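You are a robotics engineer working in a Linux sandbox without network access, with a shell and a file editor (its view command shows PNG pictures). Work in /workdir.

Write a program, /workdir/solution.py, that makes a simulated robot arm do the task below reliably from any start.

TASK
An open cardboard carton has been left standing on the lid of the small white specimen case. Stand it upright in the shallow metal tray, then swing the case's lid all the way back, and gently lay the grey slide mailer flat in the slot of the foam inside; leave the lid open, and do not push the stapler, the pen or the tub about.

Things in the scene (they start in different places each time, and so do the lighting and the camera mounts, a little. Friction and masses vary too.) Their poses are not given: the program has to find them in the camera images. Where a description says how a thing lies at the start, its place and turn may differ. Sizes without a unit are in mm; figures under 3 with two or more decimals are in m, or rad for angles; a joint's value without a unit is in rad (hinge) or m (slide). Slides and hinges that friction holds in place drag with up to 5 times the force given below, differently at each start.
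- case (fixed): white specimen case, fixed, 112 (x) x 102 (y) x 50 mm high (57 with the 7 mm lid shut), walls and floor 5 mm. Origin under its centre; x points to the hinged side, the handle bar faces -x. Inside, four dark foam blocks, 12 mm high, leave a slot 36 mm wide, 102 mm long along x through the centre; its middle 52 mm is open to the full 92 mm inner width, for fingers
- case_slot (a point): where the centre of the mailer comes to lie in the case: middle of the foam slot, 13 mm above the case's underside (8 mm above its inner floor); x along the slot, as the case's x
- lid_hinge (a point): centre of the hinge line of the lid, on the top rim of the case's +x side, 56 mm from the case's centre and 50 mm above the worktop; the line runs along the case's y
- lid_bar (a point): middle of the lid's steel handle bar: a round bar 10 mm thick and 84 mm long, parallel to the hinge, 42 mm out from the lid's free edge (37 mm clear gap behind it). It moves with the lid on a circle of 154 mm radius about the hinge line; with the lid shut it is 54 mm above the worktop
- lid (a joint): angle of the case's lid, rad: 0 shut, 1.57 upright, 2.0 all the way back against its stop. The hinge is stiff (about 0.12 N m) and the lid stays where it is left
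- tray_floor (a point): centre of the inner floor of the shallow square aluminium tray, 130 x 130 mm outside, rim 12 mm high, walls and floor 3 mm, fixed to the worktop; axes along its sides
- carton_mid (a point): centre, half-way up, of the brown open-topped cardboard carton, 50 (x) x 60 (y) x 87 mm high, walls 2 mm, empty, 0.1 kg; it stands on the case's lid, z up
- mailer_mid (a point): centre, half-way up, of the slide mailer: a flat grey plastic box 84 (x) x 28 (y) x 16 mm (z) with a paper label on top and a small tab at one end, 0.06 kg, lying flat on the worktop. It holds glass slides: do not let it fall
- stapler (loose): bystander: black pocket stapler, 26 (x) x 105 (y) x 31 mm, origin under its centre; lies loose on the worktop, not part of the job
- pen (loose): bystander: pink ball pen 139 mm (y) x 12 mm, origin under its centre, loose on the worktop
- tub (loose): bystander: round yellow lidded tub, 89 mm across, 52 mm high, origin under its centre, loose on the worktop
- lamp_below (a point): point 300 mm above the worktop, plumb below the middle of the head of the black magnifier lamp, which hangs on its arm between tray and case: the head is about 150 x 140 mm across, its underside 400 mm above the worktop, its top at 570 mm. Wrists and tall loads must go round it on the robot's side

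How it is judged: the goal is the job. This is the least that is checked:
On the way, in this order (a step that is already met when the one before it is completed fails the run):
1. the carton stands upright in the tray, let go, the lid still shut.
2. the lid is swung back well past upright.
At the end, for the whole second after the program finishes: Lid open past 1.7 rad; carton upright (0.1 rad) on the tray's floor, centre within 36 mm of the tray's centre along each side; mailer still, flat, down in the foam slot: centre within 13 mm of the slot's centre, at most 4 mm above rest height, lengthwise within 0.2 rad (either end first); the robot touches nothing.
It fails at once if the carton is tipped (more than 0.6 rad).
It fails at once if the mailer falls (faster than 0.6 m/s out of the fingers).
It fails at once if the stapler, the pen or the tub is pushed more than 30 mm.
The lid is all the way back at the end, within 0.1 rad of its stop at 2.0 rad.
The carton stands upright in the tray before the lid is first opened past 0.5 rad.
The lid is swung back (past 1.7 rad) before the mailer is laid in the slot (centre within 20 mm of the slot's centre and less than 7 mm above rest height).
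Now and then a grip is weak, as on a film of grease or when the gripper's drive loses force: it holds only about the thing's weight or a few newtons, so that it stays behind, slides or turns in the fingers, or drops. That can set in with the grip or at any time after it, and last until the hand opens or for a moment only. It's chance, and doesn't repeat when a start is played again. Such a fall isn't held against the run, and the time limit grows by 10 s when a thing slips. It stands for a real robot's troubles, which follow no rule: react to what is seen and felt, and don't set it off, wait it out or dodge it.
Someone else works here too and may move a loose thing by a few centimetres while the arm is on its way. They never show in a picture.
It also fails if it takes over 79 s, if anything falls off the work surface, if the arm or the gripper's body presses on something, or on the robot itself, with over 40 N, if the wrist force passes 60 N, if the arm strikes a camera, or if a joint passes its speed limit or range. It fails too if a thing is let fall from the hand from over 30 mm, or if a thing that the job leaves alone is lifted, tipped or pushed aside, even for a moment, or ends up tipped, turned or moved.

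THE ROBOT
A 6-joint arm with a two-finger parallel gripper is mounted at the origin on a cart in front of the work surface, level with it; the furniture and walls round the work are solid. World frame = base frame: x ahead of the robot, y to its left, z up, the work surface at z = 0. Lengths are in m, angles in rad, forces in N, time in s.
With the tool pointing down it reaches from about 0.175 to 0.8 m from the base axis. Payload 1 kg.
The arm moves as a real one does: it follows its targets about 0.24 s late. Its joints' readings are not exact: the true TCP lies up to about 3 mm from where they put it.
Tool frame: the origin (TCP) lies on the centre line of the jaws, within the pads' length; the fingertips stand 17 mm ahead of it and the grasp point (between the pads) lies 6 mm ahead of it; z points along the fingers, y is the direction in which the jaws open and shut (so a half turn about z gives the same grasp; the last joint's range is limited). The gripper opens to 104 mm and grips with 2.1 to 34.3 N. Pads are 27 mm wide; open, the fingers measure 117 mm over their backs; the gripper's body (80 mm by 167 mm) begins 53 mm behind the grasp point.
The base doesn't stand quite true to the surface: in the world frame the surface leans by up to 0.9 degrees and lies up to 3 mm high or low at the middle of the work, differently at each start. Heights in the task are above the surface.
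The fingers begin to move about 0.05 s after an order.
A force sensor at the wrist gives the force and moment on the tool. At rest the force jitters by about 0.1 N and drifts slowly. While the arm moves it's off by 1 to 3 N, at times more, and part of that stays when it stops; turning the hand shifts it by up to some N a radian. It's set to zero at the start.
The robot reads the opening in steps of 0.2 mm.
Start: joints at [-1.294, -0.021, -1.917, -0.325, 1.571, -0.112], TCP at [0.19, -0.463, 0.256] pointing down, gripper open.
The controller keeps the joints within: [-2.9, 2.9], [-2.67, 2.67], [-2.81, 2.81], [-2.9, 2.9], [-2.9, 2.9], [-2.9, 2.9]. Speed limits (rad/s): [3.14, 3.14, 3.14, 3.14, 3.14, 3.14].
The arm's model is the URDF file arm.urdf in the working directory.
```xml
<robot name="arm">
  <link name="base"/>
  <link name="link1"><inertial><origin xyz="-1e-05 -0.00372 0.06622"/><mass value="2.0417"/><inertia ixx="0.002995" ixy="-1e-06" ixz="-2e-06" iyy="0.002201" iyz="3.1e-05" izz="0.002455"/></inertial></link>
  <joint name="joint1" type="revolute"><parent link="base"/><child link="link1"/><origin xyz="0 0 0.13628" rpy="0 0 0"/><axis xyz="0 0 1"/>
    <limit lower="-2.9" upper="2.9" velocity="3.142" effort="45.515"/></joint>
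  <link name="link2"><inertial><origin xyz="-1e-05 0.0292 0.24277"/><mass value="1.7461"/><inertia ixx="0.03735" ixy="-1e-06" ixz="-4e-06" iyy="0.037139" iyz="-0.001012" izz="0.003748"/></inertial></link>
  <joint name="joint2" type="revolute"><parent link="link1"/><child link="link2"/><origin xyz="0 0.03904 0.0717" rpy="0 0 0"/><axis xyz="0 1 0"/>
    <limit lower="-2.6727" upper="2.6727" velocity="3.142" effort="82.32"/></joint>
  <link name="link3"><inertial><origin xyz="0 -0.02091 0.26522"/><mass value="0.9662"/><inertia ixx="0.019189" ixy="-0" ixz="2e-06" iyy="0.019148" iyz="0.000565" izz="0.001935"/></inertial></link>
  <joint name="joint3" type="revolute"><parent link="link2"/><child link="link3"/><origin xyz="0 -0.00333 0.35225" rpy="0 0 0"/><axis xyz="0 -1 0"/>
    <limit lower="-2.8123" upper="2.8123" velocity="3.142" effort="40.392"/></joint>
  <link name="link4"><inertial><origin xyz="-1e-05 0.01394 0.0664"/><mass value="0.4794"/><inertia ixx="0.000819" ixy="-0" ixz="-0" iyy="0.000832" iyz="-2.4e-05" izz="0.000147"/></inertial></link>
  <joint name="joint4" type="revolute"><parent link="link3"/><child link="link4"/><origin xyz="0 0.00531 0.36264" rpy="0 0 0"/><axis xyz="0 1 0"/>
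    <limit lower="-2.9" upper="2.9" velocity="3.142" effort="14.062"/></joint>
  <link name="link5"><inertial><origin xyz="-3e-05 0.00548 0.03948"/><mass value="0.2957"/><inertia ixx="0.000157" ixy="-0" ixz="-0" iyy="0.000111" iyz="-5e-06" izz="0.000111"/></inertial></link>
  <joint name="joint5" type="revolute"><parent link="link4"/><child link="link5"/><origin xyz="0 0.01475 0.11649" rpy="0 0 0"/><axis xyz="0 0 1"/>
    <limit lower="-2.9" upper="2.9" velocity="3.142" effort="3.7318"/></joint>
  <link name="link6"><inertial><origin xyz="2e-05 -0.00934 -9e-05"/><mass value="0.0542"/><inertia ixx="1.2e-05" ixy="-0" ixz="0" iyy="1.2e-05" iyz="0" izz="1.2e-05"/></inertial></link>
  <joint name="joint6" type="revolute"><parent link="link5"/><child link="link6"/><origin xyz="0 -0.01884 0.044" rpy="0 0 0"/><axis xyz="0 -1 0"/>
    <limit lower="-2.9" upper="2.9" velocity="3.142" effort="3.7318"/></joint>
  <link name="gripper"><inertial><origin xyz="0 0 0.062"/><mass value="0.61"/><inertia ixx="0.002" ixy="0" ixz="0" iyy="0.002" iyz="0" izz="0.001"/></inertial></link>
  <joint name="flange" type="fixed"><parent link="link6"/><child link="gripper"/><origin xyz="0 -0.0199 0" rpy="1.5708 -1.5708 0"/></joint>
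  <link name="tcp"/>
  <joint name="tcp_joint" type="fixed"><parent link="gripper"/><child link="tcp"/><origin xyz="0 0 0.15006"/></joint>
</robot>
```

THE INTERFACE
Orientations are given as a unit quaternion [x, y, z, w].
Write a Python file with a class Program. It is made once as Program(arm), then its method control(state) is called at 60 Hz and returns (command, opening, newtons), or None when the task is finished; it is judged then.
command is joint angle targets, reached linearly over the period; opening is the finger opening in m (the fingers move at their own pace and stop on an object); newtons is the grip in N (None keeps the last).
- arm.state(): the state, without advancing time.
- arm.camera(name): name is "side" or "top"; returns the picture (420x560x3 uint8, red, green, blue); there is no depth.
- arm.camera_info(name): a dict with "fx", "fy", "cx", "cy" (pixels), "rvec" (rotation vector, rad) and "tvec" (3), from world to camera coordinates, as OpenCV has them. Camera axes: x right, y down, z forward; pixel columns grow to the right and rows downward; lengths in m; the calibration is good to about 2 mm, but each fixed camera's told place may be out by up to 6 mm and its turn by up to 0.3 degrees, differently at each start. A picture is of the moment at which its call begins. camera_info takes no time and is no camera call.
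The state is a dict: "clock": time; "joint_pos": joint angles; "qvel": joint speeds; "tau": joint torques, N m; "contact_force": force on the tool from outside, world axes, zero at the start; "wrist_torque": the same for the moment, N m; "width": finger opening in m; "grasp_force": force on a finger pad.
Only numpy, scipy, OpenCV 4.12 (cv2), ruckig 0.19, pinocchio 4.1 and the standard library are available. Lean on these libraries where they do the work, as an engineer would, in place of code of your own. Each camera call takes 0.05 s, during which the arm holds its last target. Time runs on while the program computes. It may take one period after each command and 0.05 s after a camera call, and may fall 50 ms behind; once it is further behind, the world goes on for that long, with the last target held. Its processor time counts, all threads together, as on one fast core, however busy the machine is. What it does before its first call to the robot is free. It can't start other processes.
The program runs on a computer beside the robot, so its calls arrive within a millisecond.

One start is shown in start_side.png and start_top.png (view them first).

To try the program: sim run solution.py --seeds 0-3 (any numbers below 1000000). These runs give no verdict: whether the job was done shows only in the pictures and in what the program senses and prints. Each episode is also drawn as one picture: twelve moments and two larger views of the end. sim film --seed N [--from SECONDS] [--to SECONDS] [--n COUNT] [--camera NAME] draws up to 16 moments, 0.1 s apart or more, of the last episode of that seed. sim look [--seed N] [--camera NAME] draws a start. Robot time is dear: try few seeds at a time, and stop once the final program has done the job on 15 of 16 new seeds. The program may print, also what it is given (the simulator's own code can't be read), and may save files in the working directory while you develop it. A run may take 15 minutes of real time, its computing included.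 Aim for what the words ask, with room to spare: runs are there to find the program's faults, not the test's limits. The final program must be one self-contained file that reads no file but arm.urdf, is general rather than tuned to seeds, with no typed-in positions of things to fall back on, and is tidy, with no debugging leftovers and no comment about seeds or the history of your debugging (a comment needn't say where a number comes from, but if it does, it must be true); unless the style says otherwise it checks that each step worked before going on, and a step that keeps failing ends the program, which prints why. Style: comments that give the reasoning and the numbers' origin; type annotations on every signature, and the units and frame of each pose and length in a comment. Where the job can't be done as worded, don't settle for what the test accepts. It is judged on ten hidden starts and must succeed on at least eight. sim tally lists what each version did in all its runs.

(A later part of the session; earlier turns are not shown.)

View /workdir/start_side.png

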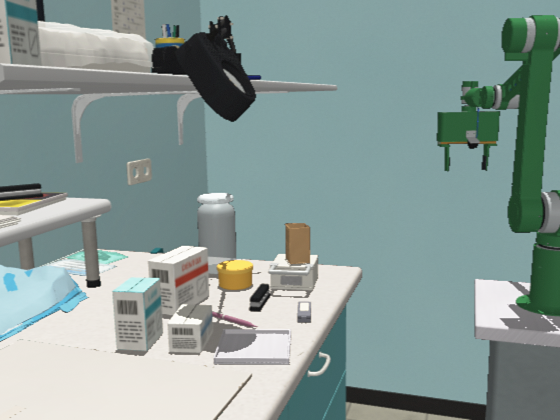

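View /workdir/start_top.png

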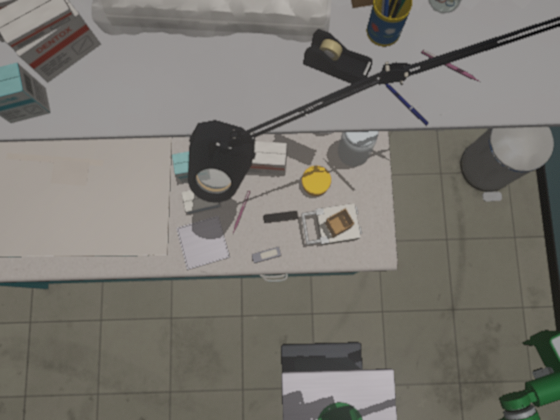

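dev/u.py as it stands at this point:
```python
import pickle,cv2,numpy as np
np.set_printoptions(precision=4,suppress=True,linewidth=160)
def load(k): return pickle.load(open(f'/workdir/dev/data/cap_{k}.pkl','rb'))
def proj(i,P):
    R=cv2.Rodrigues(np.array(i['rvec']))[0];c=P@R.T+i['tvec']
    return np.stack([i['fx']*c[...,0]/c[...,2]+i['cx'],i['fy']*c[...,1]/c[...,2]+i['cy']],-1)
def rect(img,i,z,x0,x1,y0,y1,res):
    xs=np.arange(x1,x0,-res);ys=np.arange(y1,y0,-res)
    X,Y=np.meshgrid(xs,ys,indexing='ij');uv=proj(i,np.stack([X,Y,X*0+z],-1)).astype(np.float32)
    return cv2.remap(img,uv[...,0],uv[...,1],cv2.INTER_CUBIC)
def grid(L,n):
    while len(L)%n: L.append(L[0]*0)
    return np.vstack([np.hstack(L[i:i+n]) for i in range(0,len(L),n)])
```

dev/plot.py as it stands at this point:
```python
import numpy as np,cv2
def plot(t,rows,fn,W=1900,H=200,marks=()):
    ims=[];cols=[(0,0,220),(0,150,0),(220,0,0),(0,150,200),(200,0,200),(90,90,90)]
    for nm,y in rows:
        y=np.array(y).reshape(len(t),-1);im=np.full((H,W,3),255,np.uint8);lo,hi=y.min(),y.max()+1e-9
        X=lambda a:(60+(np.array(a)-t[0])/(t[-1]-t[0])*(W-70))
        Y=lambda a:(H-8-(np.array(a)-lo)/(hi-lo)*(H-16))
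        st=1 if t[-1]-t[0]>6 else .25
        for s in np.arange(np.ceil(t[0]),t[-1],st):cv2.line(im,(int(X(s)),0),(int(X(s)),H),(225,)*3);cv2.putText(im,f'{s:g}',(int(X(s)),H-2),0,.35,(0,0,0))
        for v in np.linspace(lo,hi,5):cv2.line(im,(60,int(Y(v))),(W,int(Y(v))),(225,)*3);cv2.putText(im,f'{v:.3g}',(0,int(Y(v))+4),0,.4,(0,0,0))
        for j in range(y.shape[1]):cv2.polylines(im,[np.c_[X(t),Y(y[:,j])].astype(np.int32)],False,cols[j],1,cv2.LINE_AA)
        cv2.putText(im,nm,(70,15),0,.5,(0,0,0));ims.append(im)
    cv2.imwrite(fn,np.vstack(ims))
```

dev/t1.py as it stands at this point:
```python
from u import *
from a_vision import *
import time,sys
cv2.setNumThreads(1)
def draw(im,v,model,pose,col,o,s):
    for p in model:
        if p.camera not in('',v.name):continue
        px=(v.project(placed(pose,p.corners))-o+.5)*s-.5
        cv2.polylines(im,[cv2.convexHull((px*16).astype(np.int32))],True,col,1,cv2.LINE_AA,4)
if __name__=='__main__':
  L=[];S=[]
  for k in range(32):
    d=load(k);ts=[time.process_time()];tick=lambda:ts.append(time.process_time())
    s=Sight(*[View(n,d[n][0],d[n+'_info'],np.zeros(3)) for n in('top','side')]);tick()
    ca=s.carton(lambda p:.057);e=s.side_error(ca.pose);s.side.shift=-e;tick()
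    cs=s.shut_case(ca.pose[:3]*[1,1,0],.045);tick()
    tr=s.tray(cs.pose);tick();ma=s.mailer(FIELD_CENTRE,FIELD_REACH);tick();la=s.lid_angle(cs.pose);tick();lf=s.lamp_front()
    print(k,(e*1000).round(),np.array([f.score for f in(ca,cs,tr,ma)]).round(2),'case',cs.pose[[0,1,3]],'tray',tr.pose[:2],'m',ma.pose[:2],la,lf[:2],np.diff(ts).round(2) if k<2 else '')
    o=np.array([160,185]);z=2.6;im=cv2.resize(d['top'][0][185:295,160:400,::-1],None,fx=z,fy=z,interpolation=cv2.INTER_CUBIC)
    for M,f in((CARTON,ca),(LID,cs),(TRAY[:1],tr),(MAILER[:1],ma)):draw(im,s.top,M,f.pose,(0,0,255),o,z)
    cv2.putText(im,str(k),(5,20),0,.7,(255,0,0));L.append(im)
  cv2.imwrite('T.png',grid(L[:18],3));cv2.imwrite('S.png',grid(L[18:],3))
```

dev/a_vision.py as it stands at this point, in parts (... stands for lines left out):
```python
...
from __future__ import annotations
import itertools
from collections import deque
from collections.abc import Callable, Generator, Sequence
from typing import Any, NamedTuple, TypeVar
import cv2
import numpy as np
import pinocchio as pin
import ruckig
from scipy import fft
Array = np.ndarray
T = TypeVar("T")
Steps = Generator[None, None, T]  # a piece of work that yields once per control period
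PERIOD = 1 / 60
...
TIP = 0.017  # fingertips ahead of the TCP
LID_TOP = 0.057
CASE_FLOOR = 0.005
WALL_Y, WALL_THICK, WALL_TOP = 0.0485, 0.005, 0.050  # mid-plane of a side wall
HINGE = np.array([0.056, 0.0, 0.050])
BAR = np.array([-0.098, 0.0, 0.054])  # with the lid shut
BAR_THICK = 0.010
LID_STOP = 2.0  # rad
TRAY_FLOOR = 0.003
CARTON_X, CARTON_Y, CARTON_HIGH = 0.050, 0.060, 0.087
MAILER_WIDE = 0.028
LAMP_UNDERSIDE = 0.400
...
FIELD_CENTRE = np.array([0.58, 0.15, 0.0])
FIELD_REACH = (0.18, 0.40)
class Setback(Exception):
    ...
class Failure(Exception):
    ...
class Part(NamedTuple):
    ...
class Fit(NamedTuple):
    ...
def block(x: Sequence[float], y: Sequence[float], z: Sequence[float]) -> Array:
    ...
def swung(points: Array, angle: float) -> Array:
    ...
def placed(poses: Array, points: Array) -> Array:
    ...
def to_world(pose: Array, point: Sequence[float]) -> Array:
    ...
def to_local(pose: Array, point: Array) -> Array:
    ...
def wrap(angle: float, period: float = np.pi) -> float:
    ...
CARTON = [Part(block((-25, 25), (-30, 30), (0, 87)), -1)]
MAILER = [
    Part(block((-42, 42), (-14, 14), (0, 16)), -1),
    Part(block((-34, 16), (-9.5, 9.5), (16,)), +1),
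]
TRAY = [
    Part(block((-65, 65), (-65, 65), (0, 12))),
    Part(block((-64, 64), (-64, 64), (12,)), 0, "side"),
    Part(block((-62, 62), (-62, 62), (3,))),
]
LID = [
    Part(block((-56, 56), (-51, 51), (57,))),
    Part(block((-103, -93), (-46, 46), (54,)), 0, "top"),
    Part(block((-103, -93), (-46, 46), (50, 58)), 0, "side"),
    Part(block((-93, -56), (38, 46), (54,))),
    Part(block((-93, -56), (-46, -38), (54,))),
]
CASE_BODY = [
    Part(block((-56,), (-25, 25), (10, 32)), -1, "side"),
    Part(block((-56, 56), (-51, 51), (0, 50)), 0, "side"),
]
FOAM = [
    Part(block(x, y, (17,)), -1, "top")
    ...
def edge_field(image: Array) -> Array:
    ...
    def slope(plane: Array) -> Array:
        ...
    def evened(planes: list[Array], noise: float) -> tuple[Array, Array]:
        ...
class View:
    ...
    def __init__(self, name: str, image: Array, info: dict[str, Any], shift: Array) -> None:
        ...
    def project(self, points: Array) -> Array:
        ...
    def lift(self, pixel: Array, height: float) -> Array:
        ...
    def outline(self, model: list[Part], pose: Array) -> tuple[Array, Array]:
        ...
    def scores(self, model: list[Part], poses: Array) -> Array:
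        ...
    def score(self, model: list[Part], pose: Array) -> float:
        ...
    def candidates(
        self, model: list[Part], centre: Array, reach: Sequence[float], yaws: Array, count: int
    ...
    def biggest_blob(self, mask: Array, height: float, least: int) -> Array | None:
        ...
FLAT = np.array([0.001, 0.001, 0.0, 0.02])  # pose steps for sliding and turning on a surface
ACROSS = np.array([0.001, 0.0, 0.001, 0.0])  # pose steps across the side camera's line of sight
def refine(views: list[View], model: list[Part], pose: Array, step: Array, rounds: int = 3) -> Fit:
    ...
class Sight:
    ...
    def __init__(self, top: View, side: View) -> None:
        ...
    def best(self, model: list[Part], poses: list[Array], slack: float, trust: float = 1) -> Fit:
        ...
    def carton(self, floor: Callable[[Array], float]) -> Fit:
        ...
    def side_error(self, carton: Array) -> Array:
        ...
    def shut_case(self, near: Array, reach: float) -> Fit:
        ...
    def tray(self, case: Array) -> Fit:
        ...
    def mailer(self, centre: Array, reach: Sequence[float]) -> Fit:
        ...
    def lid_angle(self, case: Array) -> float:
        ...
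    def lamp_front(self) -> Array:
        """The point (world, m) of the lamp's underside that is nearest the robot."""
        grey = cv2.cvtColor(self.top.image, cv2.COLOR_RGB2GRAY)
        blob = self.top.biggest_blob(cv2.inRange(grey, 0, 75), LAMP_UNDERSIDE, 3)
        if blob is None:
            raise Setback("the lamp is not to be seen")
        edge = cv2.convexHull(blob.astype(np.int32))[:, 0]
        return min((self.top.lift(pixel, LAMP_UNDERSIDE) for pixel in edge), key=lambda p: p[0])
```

```bash
cd /workdir/dev; python3 - <<'E'
s=open('a_vision.py').read()
s=s.replace('''        blob = self.top.biggest_blob(cv2.inRange(grey, 0, 75), LAMP_UNDERSIDE, 3)
''','''        black = cv2.inRange(grey, 0, 70)
        rings, _ = cv2.findContours(black, cv2.RETR_EXTERNAL, cv2.CHAIN_APPROX_SIMPLE)
        cv2.drawContours(black, rings, -1, 255, cv2.FILLED)  # fills in the lens
        blob = self.top.biggest_blob(black, LAMP_UNDERSIDE, 21)
''')
open('a_vision.py','w').write(s)
E
cat > b_motion.py <<'E'


# ------------------------------------------------------------------------------------ the hand

FREE_SPEED = 0.40  # m/s; with TURN_SPEED it keeps the last joint under its 3.14 rad/s
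TURN_SPEED = 1.5  # rad/s
LOADED_SPEED = 0.22  # m/s
FEEL_SPEED = 0.012  # m/s; the arm runs on for a moment after a touch, and is stiff vertically
LIGHT_GRIP = 2.1  # N, the least there is
TOUCH = 2.0  # N; creeping, the force reading wanders by well under 1 N
NUDGE = 6.0  # N; at speed it is off by up to 3 N, at times more
BUMP = 15.0  # N
UP = np.array([0.0, 0.0, 1.0, 0.0])


class Hand:
    """Moves the downward-pointing gripper and feels with it."""

    def __init__(self, model: pin.Model, state: dict[str, Any]) -> None:
        self.model, self.data = model, model.createData()
        self.tcp = model.getFrameId("tcp")
        self.forces: deque[Array] = deque(maxlen=8)  # world, N
        self.sense(state)
        self.joints = np.array(state["joint_pos"], float)  # the last targets, rad
        frame = self.frame(self.joints)
        self.pose = np.append(frame.translation, np.arctan2(*frame.rotation[1::-1, 1]))  # ordered
        self.velocity, self.acceleration = np.zeros(4), np.zeros(4)  # of the ordered pose
        self.opening = float(state["width"])  # ordered, m
        self.newtons = LIGHT_GRIP
        self.held: float | None = None  # width of what is in the fingers, m
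        self.planner = ruckig.Ruckig(4, PERIOD)

    def sense(self, state: dict[str, Any]) -> None:
        self.state = state
        self.width = float(state["width"])
        self.forces.append(np.asarray(state["contact_force"], float))

    def force(self, periods: int = 8) -> Array:
        """Mean force on the hand (world, N) over the last few periods."""
        return np.mean(list(self.forces)[-periods:], axis=0)

    def frame(self, joints: Array) -> pin.SE3:
        pin.framesForwardKinematics(self.model, self.data, np.asarray(joints, float))
        return self.data.oMf[self.tcp].copy()

    def point(self, ahead: float = 0.0) -> Array:
        """Where (world, m) the joints' readings put the point `ahead` of the TCP."""
        return self.frame(self.state["joint_pos"]).act(np.array([0.0, 0.0, ahead]))

    def command(self) -> tuple[Array, float, float]:
        """Joint targets for the ordered pose, by Newton steps from the last ones."""
        cos, sin = np.cos(self.pose[3]), np.sin(self.pose[3])
        rotation = np.array([[-sin, cos, 0], [cos, sin, 0], [0, 0, -1]])
        for _ in range(2):
            frame = self.frame(self.joints)
            error = np.append(self.pose[:3] - frame.translation, pin.log3(rotation @ frame.rotation.T))
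            jacobian = pin.computeFrameJacobian(
                self.model, self.data, self.joints, self.tcp, pin.LOCAL_WORLD_ALIGNED
            )
            self.joints = self.joints + np.linalg.solve(jacobian, error)
        return self.joints, self.opening, self.newtons

    @staticmethod
    def aimed(point: Array, heading: float, twist: float = 0.0) -> Array:
        """The hand's pose at a world `point` with the jaws along `heading`. Of the two ways
        round, it takes the one that puts the last joint nearer to `twist` (rad)."""
        wanted = np.arctan2(point[1], point[0]) - np.pi / 2 - twist
        return np.append(point[:3], wanted + wrap(heading - wanted))

    def tick(self) -> Steps[None]:
        """One control period; notices if the fingers have lost what they held."""
        yield
        if self.held is not None and self.width < self.held - 0.004:
            self.held = None
            self.stop()
            raise Setback("it slipped out of the fingers")

    def wait(self, seconds: float) -> Steps[None]:
        for _ in range(round(seconds / PERIOD)):
            yield from self.tick()

    def settle(self) -> Steps[None]:
        """Let the lagging arm catch up with its orders."""
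        for _ in range(round(0.6 / PERIOD)):
            yield from self.tick()
            if np.linalg.norm(self.point() - self.pose[:3]) < 0.0007:
                return

    def stop(self) -> None:
        """Order the hand to stay where it is."""
        self.pose = np.append(self.point(), self.pose[3])
        self.velocity, self.acceleration = np.zeros(4), np.zeros(4)

    def glide(
        self, target: Array, speed: float, stop_if: Callable[[], bool], blend: float = 0.0
    ) -> Steps[bool]:
        """Order a straight move to the pose `target`; True if `stop_if` cut it short.

        With `blend` (m) it returns that far before the end, and the next move rounds the corner.
        """
        plan, step = ruckig.InputParameter(4), ruckig.OutputParameter(4)
        plan.current_position = self.pose
        plan.current_velocity, plan.current_acceleration = self.velocity, self.acceleration
        plan.target_position = target
        plan.max_velocity = [speed] * 3 + [TURN_SPEED]
        plan.max_acceleration = [1.2 if self.held is None else 0.6] * 3 + [5.0]
        plan.max_jerk = [12.0] * 3 + [50.0]
        plan.synchronization = ruckig.Synchronization.Phase
        while True:
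            result = self.planner.update(plan, step)
            step.pass_to_input(plan)
            self.pose = np.array(step.new_position)
            self.velocity = np.array(step.new_velocity)
            self.acceleration = np.array(step.new_acceleration)
            yield from self.tick()
            if stop_if():
                self.stop()
                return True
            if result != ruckig.Result.Working or np.linalg.norm(self.pose[:3] - target[:3]) < blend:
                return False

    def move(
        self, target: Array, speed: float = FREE_SPEED, blend: float = 0.0, limit: float = BUMP
    ) -> Steps[None]:
        """A move through space that ought to be free: more than `limit` (N) is a collision."""
        before = self.force()

        def blocked() -> bool:
            now = self.force(3)  # a force that merely goes away, as on lifting off, is no collision
            return min(np.linalg.norm(now - before), np.linalg.norm(now)) > limit

        if (yield from self.glide(target, speed, blocked, blend)):
            raise Setback("the hand met something in its way")

    def at_height(self, z: float) -> Array:
        """The ordered pose with the TCP at world height `z` instead."""
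        return np.array([*self.pose[:2], z, self.pose[3]])

    def feel_down(
        self, lowest: float, speed: float = FEEL_SPEED, enough: float = TOUCH
    ) -> Steps[bool]:
        """Creep down until something bears the hand with `enough` (N), but with the TCP no
        lower than `lowest`; True if something does."""
        yield from self.settle()
        free = self.force()[2]
        while (
            yield from self.glide(
                self.at_height(lowest), speed, lambda: self.force(2)[2] - free > enough
            )
        ):
            yield from self.wait(0.1)  # a real touch lasts, a blip in the reading does not
            if self.force(3)[2] - free > enough / 2:
                return True
        return False

    def fingers(self, opening: float, speed: float) -> Steps[None]:
        """Open or shut at `speed` (m/s), more gently than the fingers would by themselves,
        until they arrive or are stopped."""
        self.opening = self.width
        while self.opening != opening and abs(self.opening - self.width) < 0.004 + 0.25 * speed:
            self.opening += float(np.clip(opening - self.opening, -speed * PERIOD, speed * PERIOD))
            yield from self.tick()
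        self.opening = opening
        yield from self.wait(0.15)

    def grip(self, width: float, newtons: float) -> Steps[None]:
        """Take hold of a thing that is `width` (m) across."""
        self.newtons = newtons
        yield from self.fingers(0.0, 0.09)
        if abs(self.width - width) > 0.003:
            raise Setback(f"the fingers shut to {self.width * 1e3:.0f} mm, not {width * 1e3:.0f}")
        self.held = self.width

    def let_go(self, play: float) -> Steps[None]:
        """Open by `play` (m)."""
        self.held = None
        yield from self.fingers(min(self.width + play, 0.104), 0.08)

    def pinch(self, thickness: float, ahead: float) -> Steps[Array]:
        """Shut lightly on a fixed thing, `ahead` of the TCP; where (world, m) its middle is.

        The finger that arrives first draws the hand towards the thing, as far as the wrist
        gives. The gap left at the other finger makes up the rest of the distance.
        """
        yield from self.settle()
        free = self.force()
        self.newtons = LIGHT_GRIP
        yield from self.fingers(0.0, 0.05)
        yield from self.wait(0.15)
        if self.width < thickness - 0.002:
            raise Setback("there was nothing between the fingers")
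        jaws = np.array([np.cos(self.pose[3]), np.sin(self.pose[3]), 0.0])
        towards = np.sign((self.force() - free) @ jaws)
        return self.point(ahead) + towards * jaws * max(self.width - thickness, 0.0) / 2


# ------------------------------------------------------------------------------------ the job

TRIES = 4  # for each step
# Heights of the TCP above the worktop, m. At TRAVEL the fingertips clear the carton in the tray
# by 28 mm and the wrist, which reaches about 225 mm above the TCP, stays below the lamp.
TRAVEL = 0.135
MAILER_CARRY = 0.095  # the mailer clears the case's rim and the tub by over 20 mm
LOOKOUT = 0.35  # m from the base axis: there the hand hides nothing on the worktop
HEIGHT_DOUBT = 0.011  # m: the worktop's level and lean, and the arm's own error

CARTON_HOLD = 0.064  # TCP above the carton's foot: it hangs upright, 24 mm below the hand's body
CARTON_LIFT = 0.020  # clears the lid's fittings and the tub
CARTON_GRIP, BAR_GRIP, MAILER_GRIP = 15.0, 10.0, 15.0  # N
BAR_AHEAD = 0.002  # the bar ahead of the TCP, deep enough to roll between the pads and stay in
MAILER_HOLD = TIP + 0.002  # TCP above the mailer's underside: the fingertips stop 2 mm short
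MAILER_PLAY = 0.018  # opening beyond its width; small, as other things may lie close by
# For the mailer, the last joint is kept near this angle. That turns the fitting that juts from
# one side of the hand away from the open lid, and leaves room for a quarter turn either way.
MAILER_TWIST = 1.1


class Job:
    """The task, step by step. Each step starts with a look, and is done when a look says so."""

    def __init__(self, arm: Any, hand: Hand) -> None:
        self.arm, self.hand = arm, hand
        self.shifts = {"top": np.zeros(3), "side": np.zeros(3)}  # camera corrections, world, m
        self.level = 0.0  # world height of the worktop at the case, m
        self.case = np.zeros(4)  # pose
        self.tray = np.zeros(4)  # pose
        self.lamp = np.zeros(3)  # its point nearest the robot, world, m
        self.bar_felt: Array | None = None  # a point on the shut lid's bar, world, m
        self.wall_felt: Array | None = None  # a point in the near side wall, world, m

    def say(self, text: str) -> None:
        print(f"{self.hand.state['clock']:5.1f} s  {text}")

    def run(self) -> Steps[None]:
        try:
            sight = self.survey()
            sight = yield from self.persist("carton", self.carton_step, sight)
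            sight = yield from self.persist("lid", self.lid_step, sight)
            self.calibrate(sight)
            sight = yield from self.persist("mailer", self.mailer_step, sight)
            # The later steps might have upset the earlier ones.
            sight = yield from self.persist("lid", self.lid_step, sight)
            yield from self.persist("carton", self.carton_step, sight)
            self.say("done: carton in the tray, lid back, mailer in its slot")
        except (Failure, Setback) as trouble:
            self.say(f"giving up: {trouble}")

    def persist(self, name: str, step: Callable[[Sight], Steps[bool]], sight: Sight) -> Steps[Sight]:
        """Repeat `step` until it sees that there is nothing left to do; the last sight."""
        for _ in range(TRIES + 1):
            try:
                if (yield from step(sight)):
                    return sight
            except Setback as trouble:
                self.say(f"{name}: {trouble}")
                yield from self.get_free()
            yield from self.stand_back()
            sight = self.look()
        raise Failure(f"the {name} step keeps failing")

    # ---- looking

    def view(self, name: str) -> View:
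        return View(name, self.arm.camera(name), self.arm.camera_info(name), self.shifts[name])

    def look(self) -> Sight:
        return Sight(self.view("top"), self.view("side"))

    def survey(self) -> Sight:
        """Bring the cameras into agreement on the carton and find the fixed things."""
        sight = self.look()
        carton = sight.carton(lambda _: LID_TOP).pose
        error = sight.side_error(carton)
        # Neither camera is the better, so they meet half-way. Only the side camera has a say
        # on heights, and the worktop's own level is known better than that.
        meeting = error * (0.5, 0, 0)
        self.shifts["top"] += meeting
        self.shifts["side"] += meeting - error
        case = sight.shut_case(carton[:3] * (1, 1, 0) + meeting, 0.045)
        tray = sight.tray(case.pose)
        if min(case.score, tray.score) < 0.8:
            raise Failure("the case or the tray is not to be seen")
        self.case, self.tray, self.lamp = case.pose, tray.pose, sight.lamp_front()
        return sight

    def calibrate(self, sight: Sight) -> None:
        """Pin the open case to the two touches, and the top camera to the case."""
        seen = refine([sight.top], FOAM, self.case, 3 * FLAT * (1, 1, 0, 0.4), 5)
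        if seen.score < 0.6:
            raise Failure("the foam is not to be seen in the open case")
        bar, wall = to_local(seen.pose, self.bar_felt), to_local(seen.pose, self.wall_felt)
        miss = (bar[0] - BAR[0], wall[1] - np.copysign(WALL_Y, wall[1]), 0.0)
        self.case = np.append(to_world(seen.pose, miss), seen.pose[3])
        self.shifts["top"] += (self.case - seen.pose)[:3]
        beside = refine([sight.side], CASE_BODY, self.case, 3 * ACROSS, 4).pose
        self.shifts["side"] += (self.case - beside)[:3]

    def floor(self, point: Array) -> float:
        """World height of what the carton would stand on at a world `point`."""
        if np.all(np.abs(to_local(self.case, point)[:2]) < 0.06):
            return self.level + LID_TOP
        return self.level + TRAY_FLOOR * np.all(np.abs(to_local(self.tray, point)[:2]) < 0.062)

    def check_unmoved(self, model: list[Part], pose: Array, sight: Sight) -> None:
        """From overhead the hand hides a thing from the top camera; the side camera can still
        tell whether someone has moved it since `sight`."""
        then = refine([sight.side], model, pose, 1.5 * ACROSS)
        if then.score > 0.55 and self.view("side").score(model, then.pose) < 0.6 * then.score:
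            raise Setback("it is no longer where it was seen")

    # ---- getting about

    def get_free(self) -> Steps[None]:
        """After a setback: put down what is in the hand, where it is, and open the fingers."""
        hand = self.hand
        try:
            if hand.held is not None and hand.held > 2 * BAR_THICK:
                yield from hand.feel_down(self.level + TIP - HEIGHT_DOUBT, 2 * FEEL_SPEED)
        except Setback as trouble:
            self.say(str(trouble))
        if hand.opening < hand.width or hand.width < BAR_THICK:
            yield from hand.let_go(0.018)

    def stand_back(self) -> Steps[None]:
        """Rise clear and withdraw towards the base, out of the cameras' way."""
        hand = self.hand
        height = max(self.level + TRAVEL, hand.pose[2] + 0.035 * (np.hypot(*hand.pose[:2]) > 0.4))
        yield from hand.glide(hand.at_height(height), 0.25, lambda: False, 0.008)
        # It waits facing the stretch between case and tray, where most of the work is.
        facing = 0.7 * self.case[:2] + 0.3 * self.tray[:2]
        lookout = np.array([*(LOOKOUT * facing / np.linalg.norm(facing)), height, hand.pose[3]])
        yield from hand.move(lookout)
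        yield from hand.wait(0.15)

    # ---- the carton

    def carton_step(self, sight: Sight) -> Steps[bool]:
        seen = sight.carton(self.floor)
        upright = refine([sight.side], CARTON, seen.pose, 3 * ACROSS).score
        if seen.score < 0.7 or upright < 0.5:
            raise Setback("it does not look like an upright carton")
        off = to_local(self.tray, seen.pose)[:2]
        if np.all(np.abs(off) < 0.02):
            self.say(f"the carton stands in the tray, {np.hypot(*off) * 1e3:.0f} mm off centre")
            return True
        yield from self.pick_carton(seen.pose, sight)
        yield from self.deliver_carton(seen.pose)
        return False

    def pick_carton(self, carton: Array, sight: Sight) -> Steps[None]:
        hand = self.hand
        # The pair of faces that keeps the hand's long side parallel to the things at the back.
        across_x = abs(np.sin(carton[3])) > abs(np.cos(carton[3]))
        width, heading = (CARTON_X, carton[3]) if across_x else (CARTON_Y, carton[3] + np.pi / 2)
        hold = hand.aimed(carton[:3] + (0, 0, CARTON_HOLD), heading)
        above = hold + UP * (CARTON_HIGH - CARTON_HOLD + TIP + 0.025)
        hand.opening = 0.104
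        if hand.pose[2] < above[2]:
            yield from hand.move(hand.at_height(above[2]), blend=0.02)
        yield from hand.move(above)
        yield from hand.settle()
        self.check_unmoved(CARTON, carton, sight)
        yield from hand.move(hold, 0.08, limit=NUDGE)
        yield from hand.settle()
        yield from hand.grip(width, CARTON_GRIP)
        yield from hand.move(hold + UP * (self.level + LID_TOP + CARTON_LIFT - carton[2]), 0.08)

    def carton_sag(self, turn: float) -> Steps[float]:
        """How far (m) the carton, at the yaw `turn` from the hand's, has slid down the fingers.
        One that hangs askew counts as having slid as far as it can."""
        yield from self.hand.settle()
        side = self.view("side")
        due = self.hand.pose + (0, 0, -CARTON_HOLD, turn)
        most = CARTON_HIGH - CARTON_HOLD + TIP
        starts = [due - UP * sag for sag in np.arange(-0.004, most, 0.012)]
        fits = [refine([side], CARTON, start, ACROSS * (5, 0, 3, 0)) for start in starts]
        seen = max(fits, key=lambda fit: fit.score)
        return due[2] - seen.pose[2] if seen.score > 0.5 else most

    def deliver_carton(self, carton: Array) -> Steps[None]:
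        hand = self.hand
        turn = wrap(carton[3] - hand.pose[3])
        if (yield from self.carton_sag(turn)) > CARTON_LIFT / 2:
            raise Setback("it did not come up with the hand")
        over_tray = hand.aimed(np.append(self.tray[:2], hand.pose[2]), np.pi / 2)
        # Round the lamp on the robot's side, with 50 mm for the wrist. Going wider would leave
        # no worktop under the carton.
        corner = np.array([self.lamp[0] - 0.05, self.lamp[1] - 0.08, *over_tray[2:]])
        if hand.pose[1] < corner[1] and max(hand.pose[0], over_tray[0]) > corner[0]:
            yield from hand.move(corner, LOADED_SPEED, 0.05)
        yield from hand.move(over_tray, LOADED_SPEED)
        sag = yield from self.carton_sag(turn)
        standing = self.level + TRAY_FLOOR + CARTON_HOLD  # the TCP's height
        yield from hand.move(hand.at_height(standing + sag + HEIGHT_DOUBT + 0.004), 0.12, limit=NUDGE)
        if not (yield from hand.feel_down(standing - 2 * HEIGHT_DOUBT, 1.5 * FEEL_SPEED)):
            raise Setback("the tray's floor was not felt")
        hand.newtons = LIGHT_GRIP  # lets the carton square itself on the floor
        yield from hand.wait(0.1)
        yield from hand.let_go(0.03)

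    # ---- the lid

    def lid_step(self, sight: Sight) -> Steps[bool]:
        angle = sight.lid_angle(self.case) if self.bar_felt is not None else 0.0
        if angle > LID_STOP - 0.07 and self.wall_felt is not None:
            self.say(f"the lid is back, seen at {angle:.2f} rad")
            return True
        if angle <= LID_STOP - 0.07:
            if self.bar_felt is None:
                seen = sight.shut_case(self.case[:3], 0.012)  # a better view without the carton
                self.case = seen.pose
                yield from self.feel_lid()
            angle = yield from self.take_bar(angle)
            yield from self.swing_lid(angle)
        if self.wall_felt is None:
            yield from self.feel_wall()
        return False

    def feel_lid(self) -> Steps[None]:
        """Touch the shut lid for the worktop's level."""
        hand = self.hand
        hand.opening = 0.0
        touch = hand.aimed(to_world(self.case, (-0.025, 0, LID_TOP + TIP)), self.case[3])
        yield from hand.move(touch + UP * 0.04, blend=0.02)
        yield from hand.move(touch + UP * HEIGHT_DOUBT, 0.12, limit=NUDGE)
        if not (yield from hand.feel_down(touch[2] - 1.5 * HEIGHT_DOUBT)):
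            raise Setback("the lid was not felt")
        rise = hand.pose[2] - touch[2]
        self.level += rise
        self.case[2] = self.level
        # Whatever was seen stays where it is in the pictures.
        for shift in self.shifts.values():
            shift[2] += rise

    def bar_angle(self) -> float:
        """The lid's angle, going by where the bar is held."""
        arm = to_local(self.case, self.hand.point(BAR_AHEAD)) - HINGE
        shut = BAR - HINGE
        return float(np.arctan2(arm[2], -arm[0]) - np.arctan2(shut[2], -shut[0]))

    def bar_pose(self, angle: float) -> Array:
        """The hand's pose for holding the bar with the lid at `angle`."""
        bar = to_world(self.case, swung(BAR, angle))
        return self.hand.aimed(bar + (0, 0, BAR_AHEAD), self.case[3])

    def take_bar(self, angle: float) -> Steps[float]:
        """Grip the bar of the lid seen at `angle`; the angle as it is then felt."""
        hand = self.hand
        hold = self.bar_pose(angle)
        above = hold + UP * 0.035
        yield from hand.move(hand.at_height(max(above[2], hand.pose[2])), blend=0.006)
        hand.opening = 0.040  # the inner finger goes down the middle of the 37 mm gap
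        yield from hand.move(above, blend=0.003)
        yield from hand.move(hold, 0.06, limit=NUDGE)
        bar = yield from hand.pinch(BAR_THICK, BAR_AHEAD)
        yield from hand.move(np.array([*bar[:2], *hold[2:]]), 0.05)
        yield from hand.settle()
        yield from hand.grip(BAR_THICK, BAR_GRIP)
        if self.bar_felt is None:
            self.bar_felt = hand.point(BAR_AHEAD)
            miss = to_local(self.case, self.bar_felt)[0] - BAR[0]
            moved = to_world(self.case, (miss, 0, 0)) - self.case[:3]
            self.case[:3] += moved
            self.shifts["top"] += moved
        return self.bar_angle()

    def swing_lid(self, start: float) -> Steps[None]:
        """Lead the bar along its circle. The hand stays upright and the round bar rolls between
        the pads, so the hand's body is clear of the lid at every angle."""
        hand = self.hand
        free = hand.force()
        offset = hand.pose - self.bar_pose(start)
        periods = round((0.8 + 1.5 * abs(LID_STOP - start)) / PERIOD)
        for share in (1 - np.cos(np.linspace(0, np.pi, periods))) / 2:
            angle = start + share * (LID_STOP - start)
            hand.pose = self.bar_pose(angle) + offset * (1 - share)
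            yield from hand.tick()
            if np.linalg.norm(hand.force(3) - free) > 35:
                hand.stop()
                raise Setback("the lid resists too much")
        # The hinge's drag bends the wrist back, so the bar trails: push on to the stop.
        onward = np.array([np.cos(self.case[3]), np.sin(self.case[3]), 0, 0])
        yield from hand.wait(0.3)
        trail = (hand.pose[:3] - hand.point()) @ onward[:3]
        yield from hand.move(hand.pose + onward * (1.2 * trail + 0.004), 0.04)
        yield from hand.wait(0.3)
        self.say(f"the lid was led to {self.bar_angle():.2f} rad")
        hand.stop()
        yield from hand.wait(0.2)
        yield from hand.let_go(0.025)

    def feel_wall(self) -> Steps[None]:
        """Pinch the open case's wall on the robot's side, for the case's place across the slot."""
        hand = self.hand
        side = np.sign(to_local(self.case, np.zeros(3))[1])
        ahead = TIP - 0.006  # the fingertips go 12 mm down the wall: above a stapler beside it
        wall = to_world(self.case, (0, side * WALL_Y, WALL_TOP - 0.006))
        astride = hand.aimed(wall + (0, 0, ahead), self.case[3] + np.pi / 2, MAILER_TWIST)
        clear = max(hand.pose[2], self.bar_pose(LID_STOP)[2] + 0.035)
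        yield from hand.move(hand.at_height(clear), blend=0.008)
        hand.opening = 0.044
        yield from hand.move(np.array([*astride[:2], clear - 0.03, astride[3]]), blend=0.02)
        yield from hand.move(astride + UP * 0.025, 0.3, blend=0.004)
        yield from hand.move(astride, 0.05, limit=NUDGE)
        self.wall_felt = yield from hand.pinch(WALL_THICK, ahead)
        hand.opening = 0.044
        yield from hand.wait(0.25)

    # ---- the mailer

    def mailer_step(self, sight: Sight) -> Steps[bool]:
        slot = to_world(self.case, (0, 0, CASE_FLOOR))
        inside = sight.mailer(slot, (0.035, 0.035))
        outside = sight.mailer(np.append(FIELD_CENTRE[:2], self.level), FIELD_REACH)
        self.say(f"DBG inside {inside} outside {outside}")
        in_case = bool(np.all(np.abs(to_local(self.case, outside.pose)[:2]) < 0.05))
        seen = inside if in_case or inside.score > outside.score else outside
        if seen.score < 0.55:
            raise Setback("it is not to be seen")
        along, across, _ = to_local(self.case, seen.pose)
        askew = wrap(seen.pose[3] - self.case[3])
        # The slot leaves it 9 mm of play along and 4 mm across; 1 mm more is the camera's due.
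        if abs(along) < 0.010 and abs(across) + 0.035 * abs(askew) < 0.0055:
            self.say(
                f"the mailer lies in the slot, {along * 1e3:.1f} mm along, "
                f"{across * 1e3:.1f} mm across, turned {askew:.2f} rad"
            )
            return True
        yield from self.pick_mailer(seen.pose, seen is inside, sight)
        yield from self.lay_mailer()
        return False

    def pick_mailer(self, mailer: Array, on_foam: bool, sight: Sight) -> Steps[None]:
        hand = self.hand
        hold = hand.aimed(mailer[:3] + (0, 0, MAILER_HOLD), mailer[3] + np.pi / 2, MAILER_TWIST)
        above = np.array([*hold[:2], self.level + MAILER_CARRY, hold[3]])
        hand.opening = MAILER_WIDE + MAILER_PLAY
        yield from hand.move(above + UP * 0.02, blend=0.01)
        yield from hand.move(above)
        yield from hand.settle()
        self.check_unmoved(MAILER, mailer, sight)
        yield from hand.move(hold + UP * 0.022, 0.12, limit=NUDGE)
        if on_foam:  # it rests with one edge or both on the foam, 12 mm above the case's floor
            yield from hand.feel_down(hold[2] + 0.008)
            yield from hand.move(hand.pose + UP * 0.002)
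        else:
            # The fingertips feel for the worktop, so that the mailer's height in them is known.
            yield from hand.move(hold + UP * 0.005, 0.035, limit=NUDGE / 1.5)
            if not (yield from hand.feel_down(hold[2] - HEIGHT_DOUBT)):
                raise Setback("the worktop beside it was not felt")
            yield from hand.move(hand.pose + UP * (MAILER_HOLD - TIP))
        yield from hand.wait(0.1)
        yield from hand.grip(MAILER_WIDE, MAILER_GRIP)

    def lay_mailer(self) -> Steps[None]:
        hand = self.hand
        source = hand.pose.copy()
        rest = to_world(self.case, (0, 0, CASE_FLOOR + MAILER_HOLD))
        seat = hand.aimed(rest, self.case[3] + np.pi / 2, MAILER_TWIST)
        carry = self.level + MAILER_CARRY
        yield from hand.move(hand.at_height(carry), 0.12, blend=0.008)
        yield from hand.move(np.array([*seat[:2], carry, seat[3]]), LOADED_SPEED)
        yield from hand.settle()
        # Down to just above the foam, then creeping. Meeting the rim means it is held off centre.
        if (yield from hand.feel_down(seat[2] + 0.018, 0.04, 3.0)) and hand.pose[2] > seat[2] + 0.036:
            yield from hand.move(hand.at_height(carry), 0.12)
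            yield from hand.move(np.array([*source[:2], carry, source[3]]), LOADED_SPEED)
            yield from hand.move(source + UP * 0.02, 0.08, limit=NUDGE)
            raise Setback("it does not go into the case, and is put back")
        landed = yield from hand.feel_down(seat[2] - 0.006)
        if landed and hand.pose[2] > seat[2] + 0.003:
            # It has slid or turned in the fingers. Held lightly, it is pressed flat.
            hand.newtons = LIGHT_GRIP
            yield from hand.feel_down(seat[2], enough=NUDGE)
        elif not landed:
            raise Setback("the case's floor was not felt")
        self.say(f"the mailer was set down {(hand.pose[2] - seat[2]) * 1e3:.1f} mm above its seat")
        yield from hand.let_go(MAILER_PLAY)


class Program:
    """Runs the job one control period at a time."""

    def __init__(self, arm: Any) -> None:
        cv2.setNumThreads(1)  # all threads' time counts, so more of them gain nothing
        model = pin.buildModelFromUrdf("arm.urdf")
        self.hand = Hand(model, arm.state())
        self.steps = Job(arm, self.hand).run()

    def control(self, state: dict[str, Any]) -> tuple[Array, float, float] | None:
        self.hand.sense(state)
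        try:
            next(self.steps)
        except StopIteration:
            return None
        return self.hand.command()
E
cat > c_log.py <<'E'

import pickle,glob,traceback
_P=Program
class _Arm:
    def __init__(s,a,o): s.a=a;s.o=o
    def state(s): return s.a.state()
    def camera_info(s,n): return s.a.camera_info(n)
    def camera(s,n):
        im=s.a.camera(n);s.o.pics.append((s.o.hand.state['clock'],n,im,s.a.camera_info(n),s.o.job.shifts[n].copy()));return im
class Program(_P):
    def __init__(s,arm):
        s.log=[];s.pics=[];super().__init__(_Arm(arm,s));s.job=s.steps.gi_frame.f_locals['self']
    def control(s,st):
        try:r=super().control(st)
        except Exception: traceback.print_exc(file=__import__('sys').stdout);r=None
        s.log.append(dict(st,cmd=s.hand.pose.copy(),tcp=s.hand.point(),w=s.hand.opening,n=s.hand.newtons))
        if r is None or st['clock']>88:
            k=len(glob.glob('/workdir/dev/logs/*.pkl'));j=s.job
            while True:
                try:f=open(f'/workdir/dev/logs/{k}.pkl','xb');break
                except FileExistsError:k+=1
            pickle.dump((s.log,s.pics,dict(case=j.case,tray=j.tray,level=j.level,shifts=j.shifts)),f);f.close()
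            print('log',k,'shifts',{n:(v*1e3).round(1).tolist() for n,v in j.shifts.items()},'case',j.case.round(3));return None
        return r
E
cat > build.sh <<'E'
cd /workdir/dev; cat a_vision.py b_motion.py > ../solution.py; cat ../solution.py c_log.py > logged.py
E
cat > pl.py <<'E'
from u import *;from plot import plot;import sys
log,pics,j=pickle.load(open(f'/workdir/dev/logs/{sys.argv[1]}.pkl','rb'))
if len(sys.argv)>2:log=[l for l in log if float(sys.argv[2])<l['clock']<float(sys.argv[3])]
g=lambda k:np.array([l[k] for l in log])
plot(g('clock'),[('tcp',g('tcp')[:,:2]),('z',np.c_[g('tcp')[:,2],g('cmd')[:,2]]),('err mm',np.clip((g('tcp')-g('cmd')[:,:3])*1000,-15,15)),('F',g('contact_force')),('F',np.clip(g('contact_force'),-5,5)),('w',np.c_[g('width'),g('w')]),('grip',np.c_[g('grasp_force'),g('n')])],'/workdir/dev/P.png')
E
mkdir -p logs; sh build.sh; python3 t1.py | awk '{print $(NF-2),$(NF-1),$NF}' | tr '\n' ' '; cd ..; sim run dev/logged.py --seeds 0; python3 dev/pl.py 0
```

View /workdir/dev/P.png

```text
0.28 0.21 0.25] 0.23 0.4 ] [0.5711 0.277 ] 0.0 [0.5626 0.2799] 0.0 [0.5619 0.2816] 0.02 [0.5532 0.2672] 0.0 [0.5682 0.2912] 0.0 [0.551 0.2681] 0.0 [0.56 0.2731] 0.0 [0.5695 0.2895] 0.0 [0.5551 0.2832] 0.0 [0.5654 0.2779] 0.0 [0.5539 0.2993] 0.0 [0.5548 0.3014] 0.0 [0.5553 0.2703] 0.06 [0.5584 0.2763] 0.0 [0.5552 0.2817] 0.0 [0.555 0.286] 0.0 [0.5589 0.2824] 0.0 [0.5563 0.2756] 0.0 [0.5604 0.2739] 0.04 [0.5653 0.2895] 0.02 [0.5572 0.2966] 0.0 [0.5641 0.2961] 0.0 [0.5723 0.2924] 0.0 [0.5536 0.2913] 0.0 [0.5597 0.2864] 0.0 [0.5599 0.2881] 0.0 [0.5599 0.2941] 0.0 [0.5479 0.2833] 0.04 [0.5559 0.2856] 0.04 [0.5631 0.2857] seed 0: ran (81.53 s, 1.38 s of it while the program computed)
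  peaks (forces smoothed over 0.04 s; joint_speed as a share of its limit): {'wrist_N': 13.95, 'joint_speed': 0.53}
  printed:
     13.0 s  the carton stands in the tray, 3 mm off centre
     24.4 s  the lid was led to 2.00 rad
     31.2 s  the lid is back, seen at 2.02 rad
     31.2 s  DBG inside Fit(pose=array([ 0.60776066, -0.0746067 ,  0.00518724,  4.61      ]), score=0.8250260353088379) outside Fit(pose=array([5.09940756e-01, 1.76646455e-01, 1.87243203e-04, 4.67500000e+00]), score=1.6639409065246582)
     42.8 s  the mailer was set down 1.8 mm above its seat
     45.0 s  DBG inside Fit(pose=array([ 0.57600605, -0.04859215,  0.00518724,  1.43      ]), score=0.9201772063970566) outside Fit(pose=array([ 5.74267977e-01, -6.72468998e-02,  1.87243203e-04,  4.59500000e+00]), score=0.8990572839975357)
     53.7 s  mailer: it does not go into the case, and is put back
     57.4 s  DBG inside Fit(pose=array([ 0.57100822, -0.06676085,  0.00518724,  4.525     ]), score=0.9768221974372864) outside Fit(pose=array([ 5.71729026e-01, -6.76780986e-02,  1.87243203e-04,  4.52000000e+00]), score=0.9860473573207855)
     62.6 s  mailer: the fingers shut to 4 mm, not 28
     64.7 s  DBG inside Fit(pose=array([ 0.56994526, -0.04722244,  0.00518724,  1.505     ]), score=0.9064480811357498) outside Fit(pose=array([ 5.69192323e-01, -6.61093483e-02,  1.87243203e-04,  4.61000000e+00]), score=0.8912461176514626)
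     70.2 s  mailer: it slipped out of the fingers
     72.3 s  DBG inside Fit(pose=array([ 0.57097196, -0.04678321,  0.00518724,  1.56      ]), score=0.9156596213579178) outside Fit(pose=array([ 5.71192323e-01, -6.58593483e-02,  1.87243203e-04,  4.63500000e+00]), score=0.8902833014726639)
     78.0 s  mailer: it slipped out of the fingers
     80.0 s  giving up: the mailer step keeps failing
    log 0 shifts {'top': [-6.8, 3.9, 0.2], 'side': [-0.6, 0.0, 8.2]} case [ 0.576 -0.066  0.     4.61 ]
seed 0 drawn, picture: /workdir/pics/film_34_0.png
1 run
```

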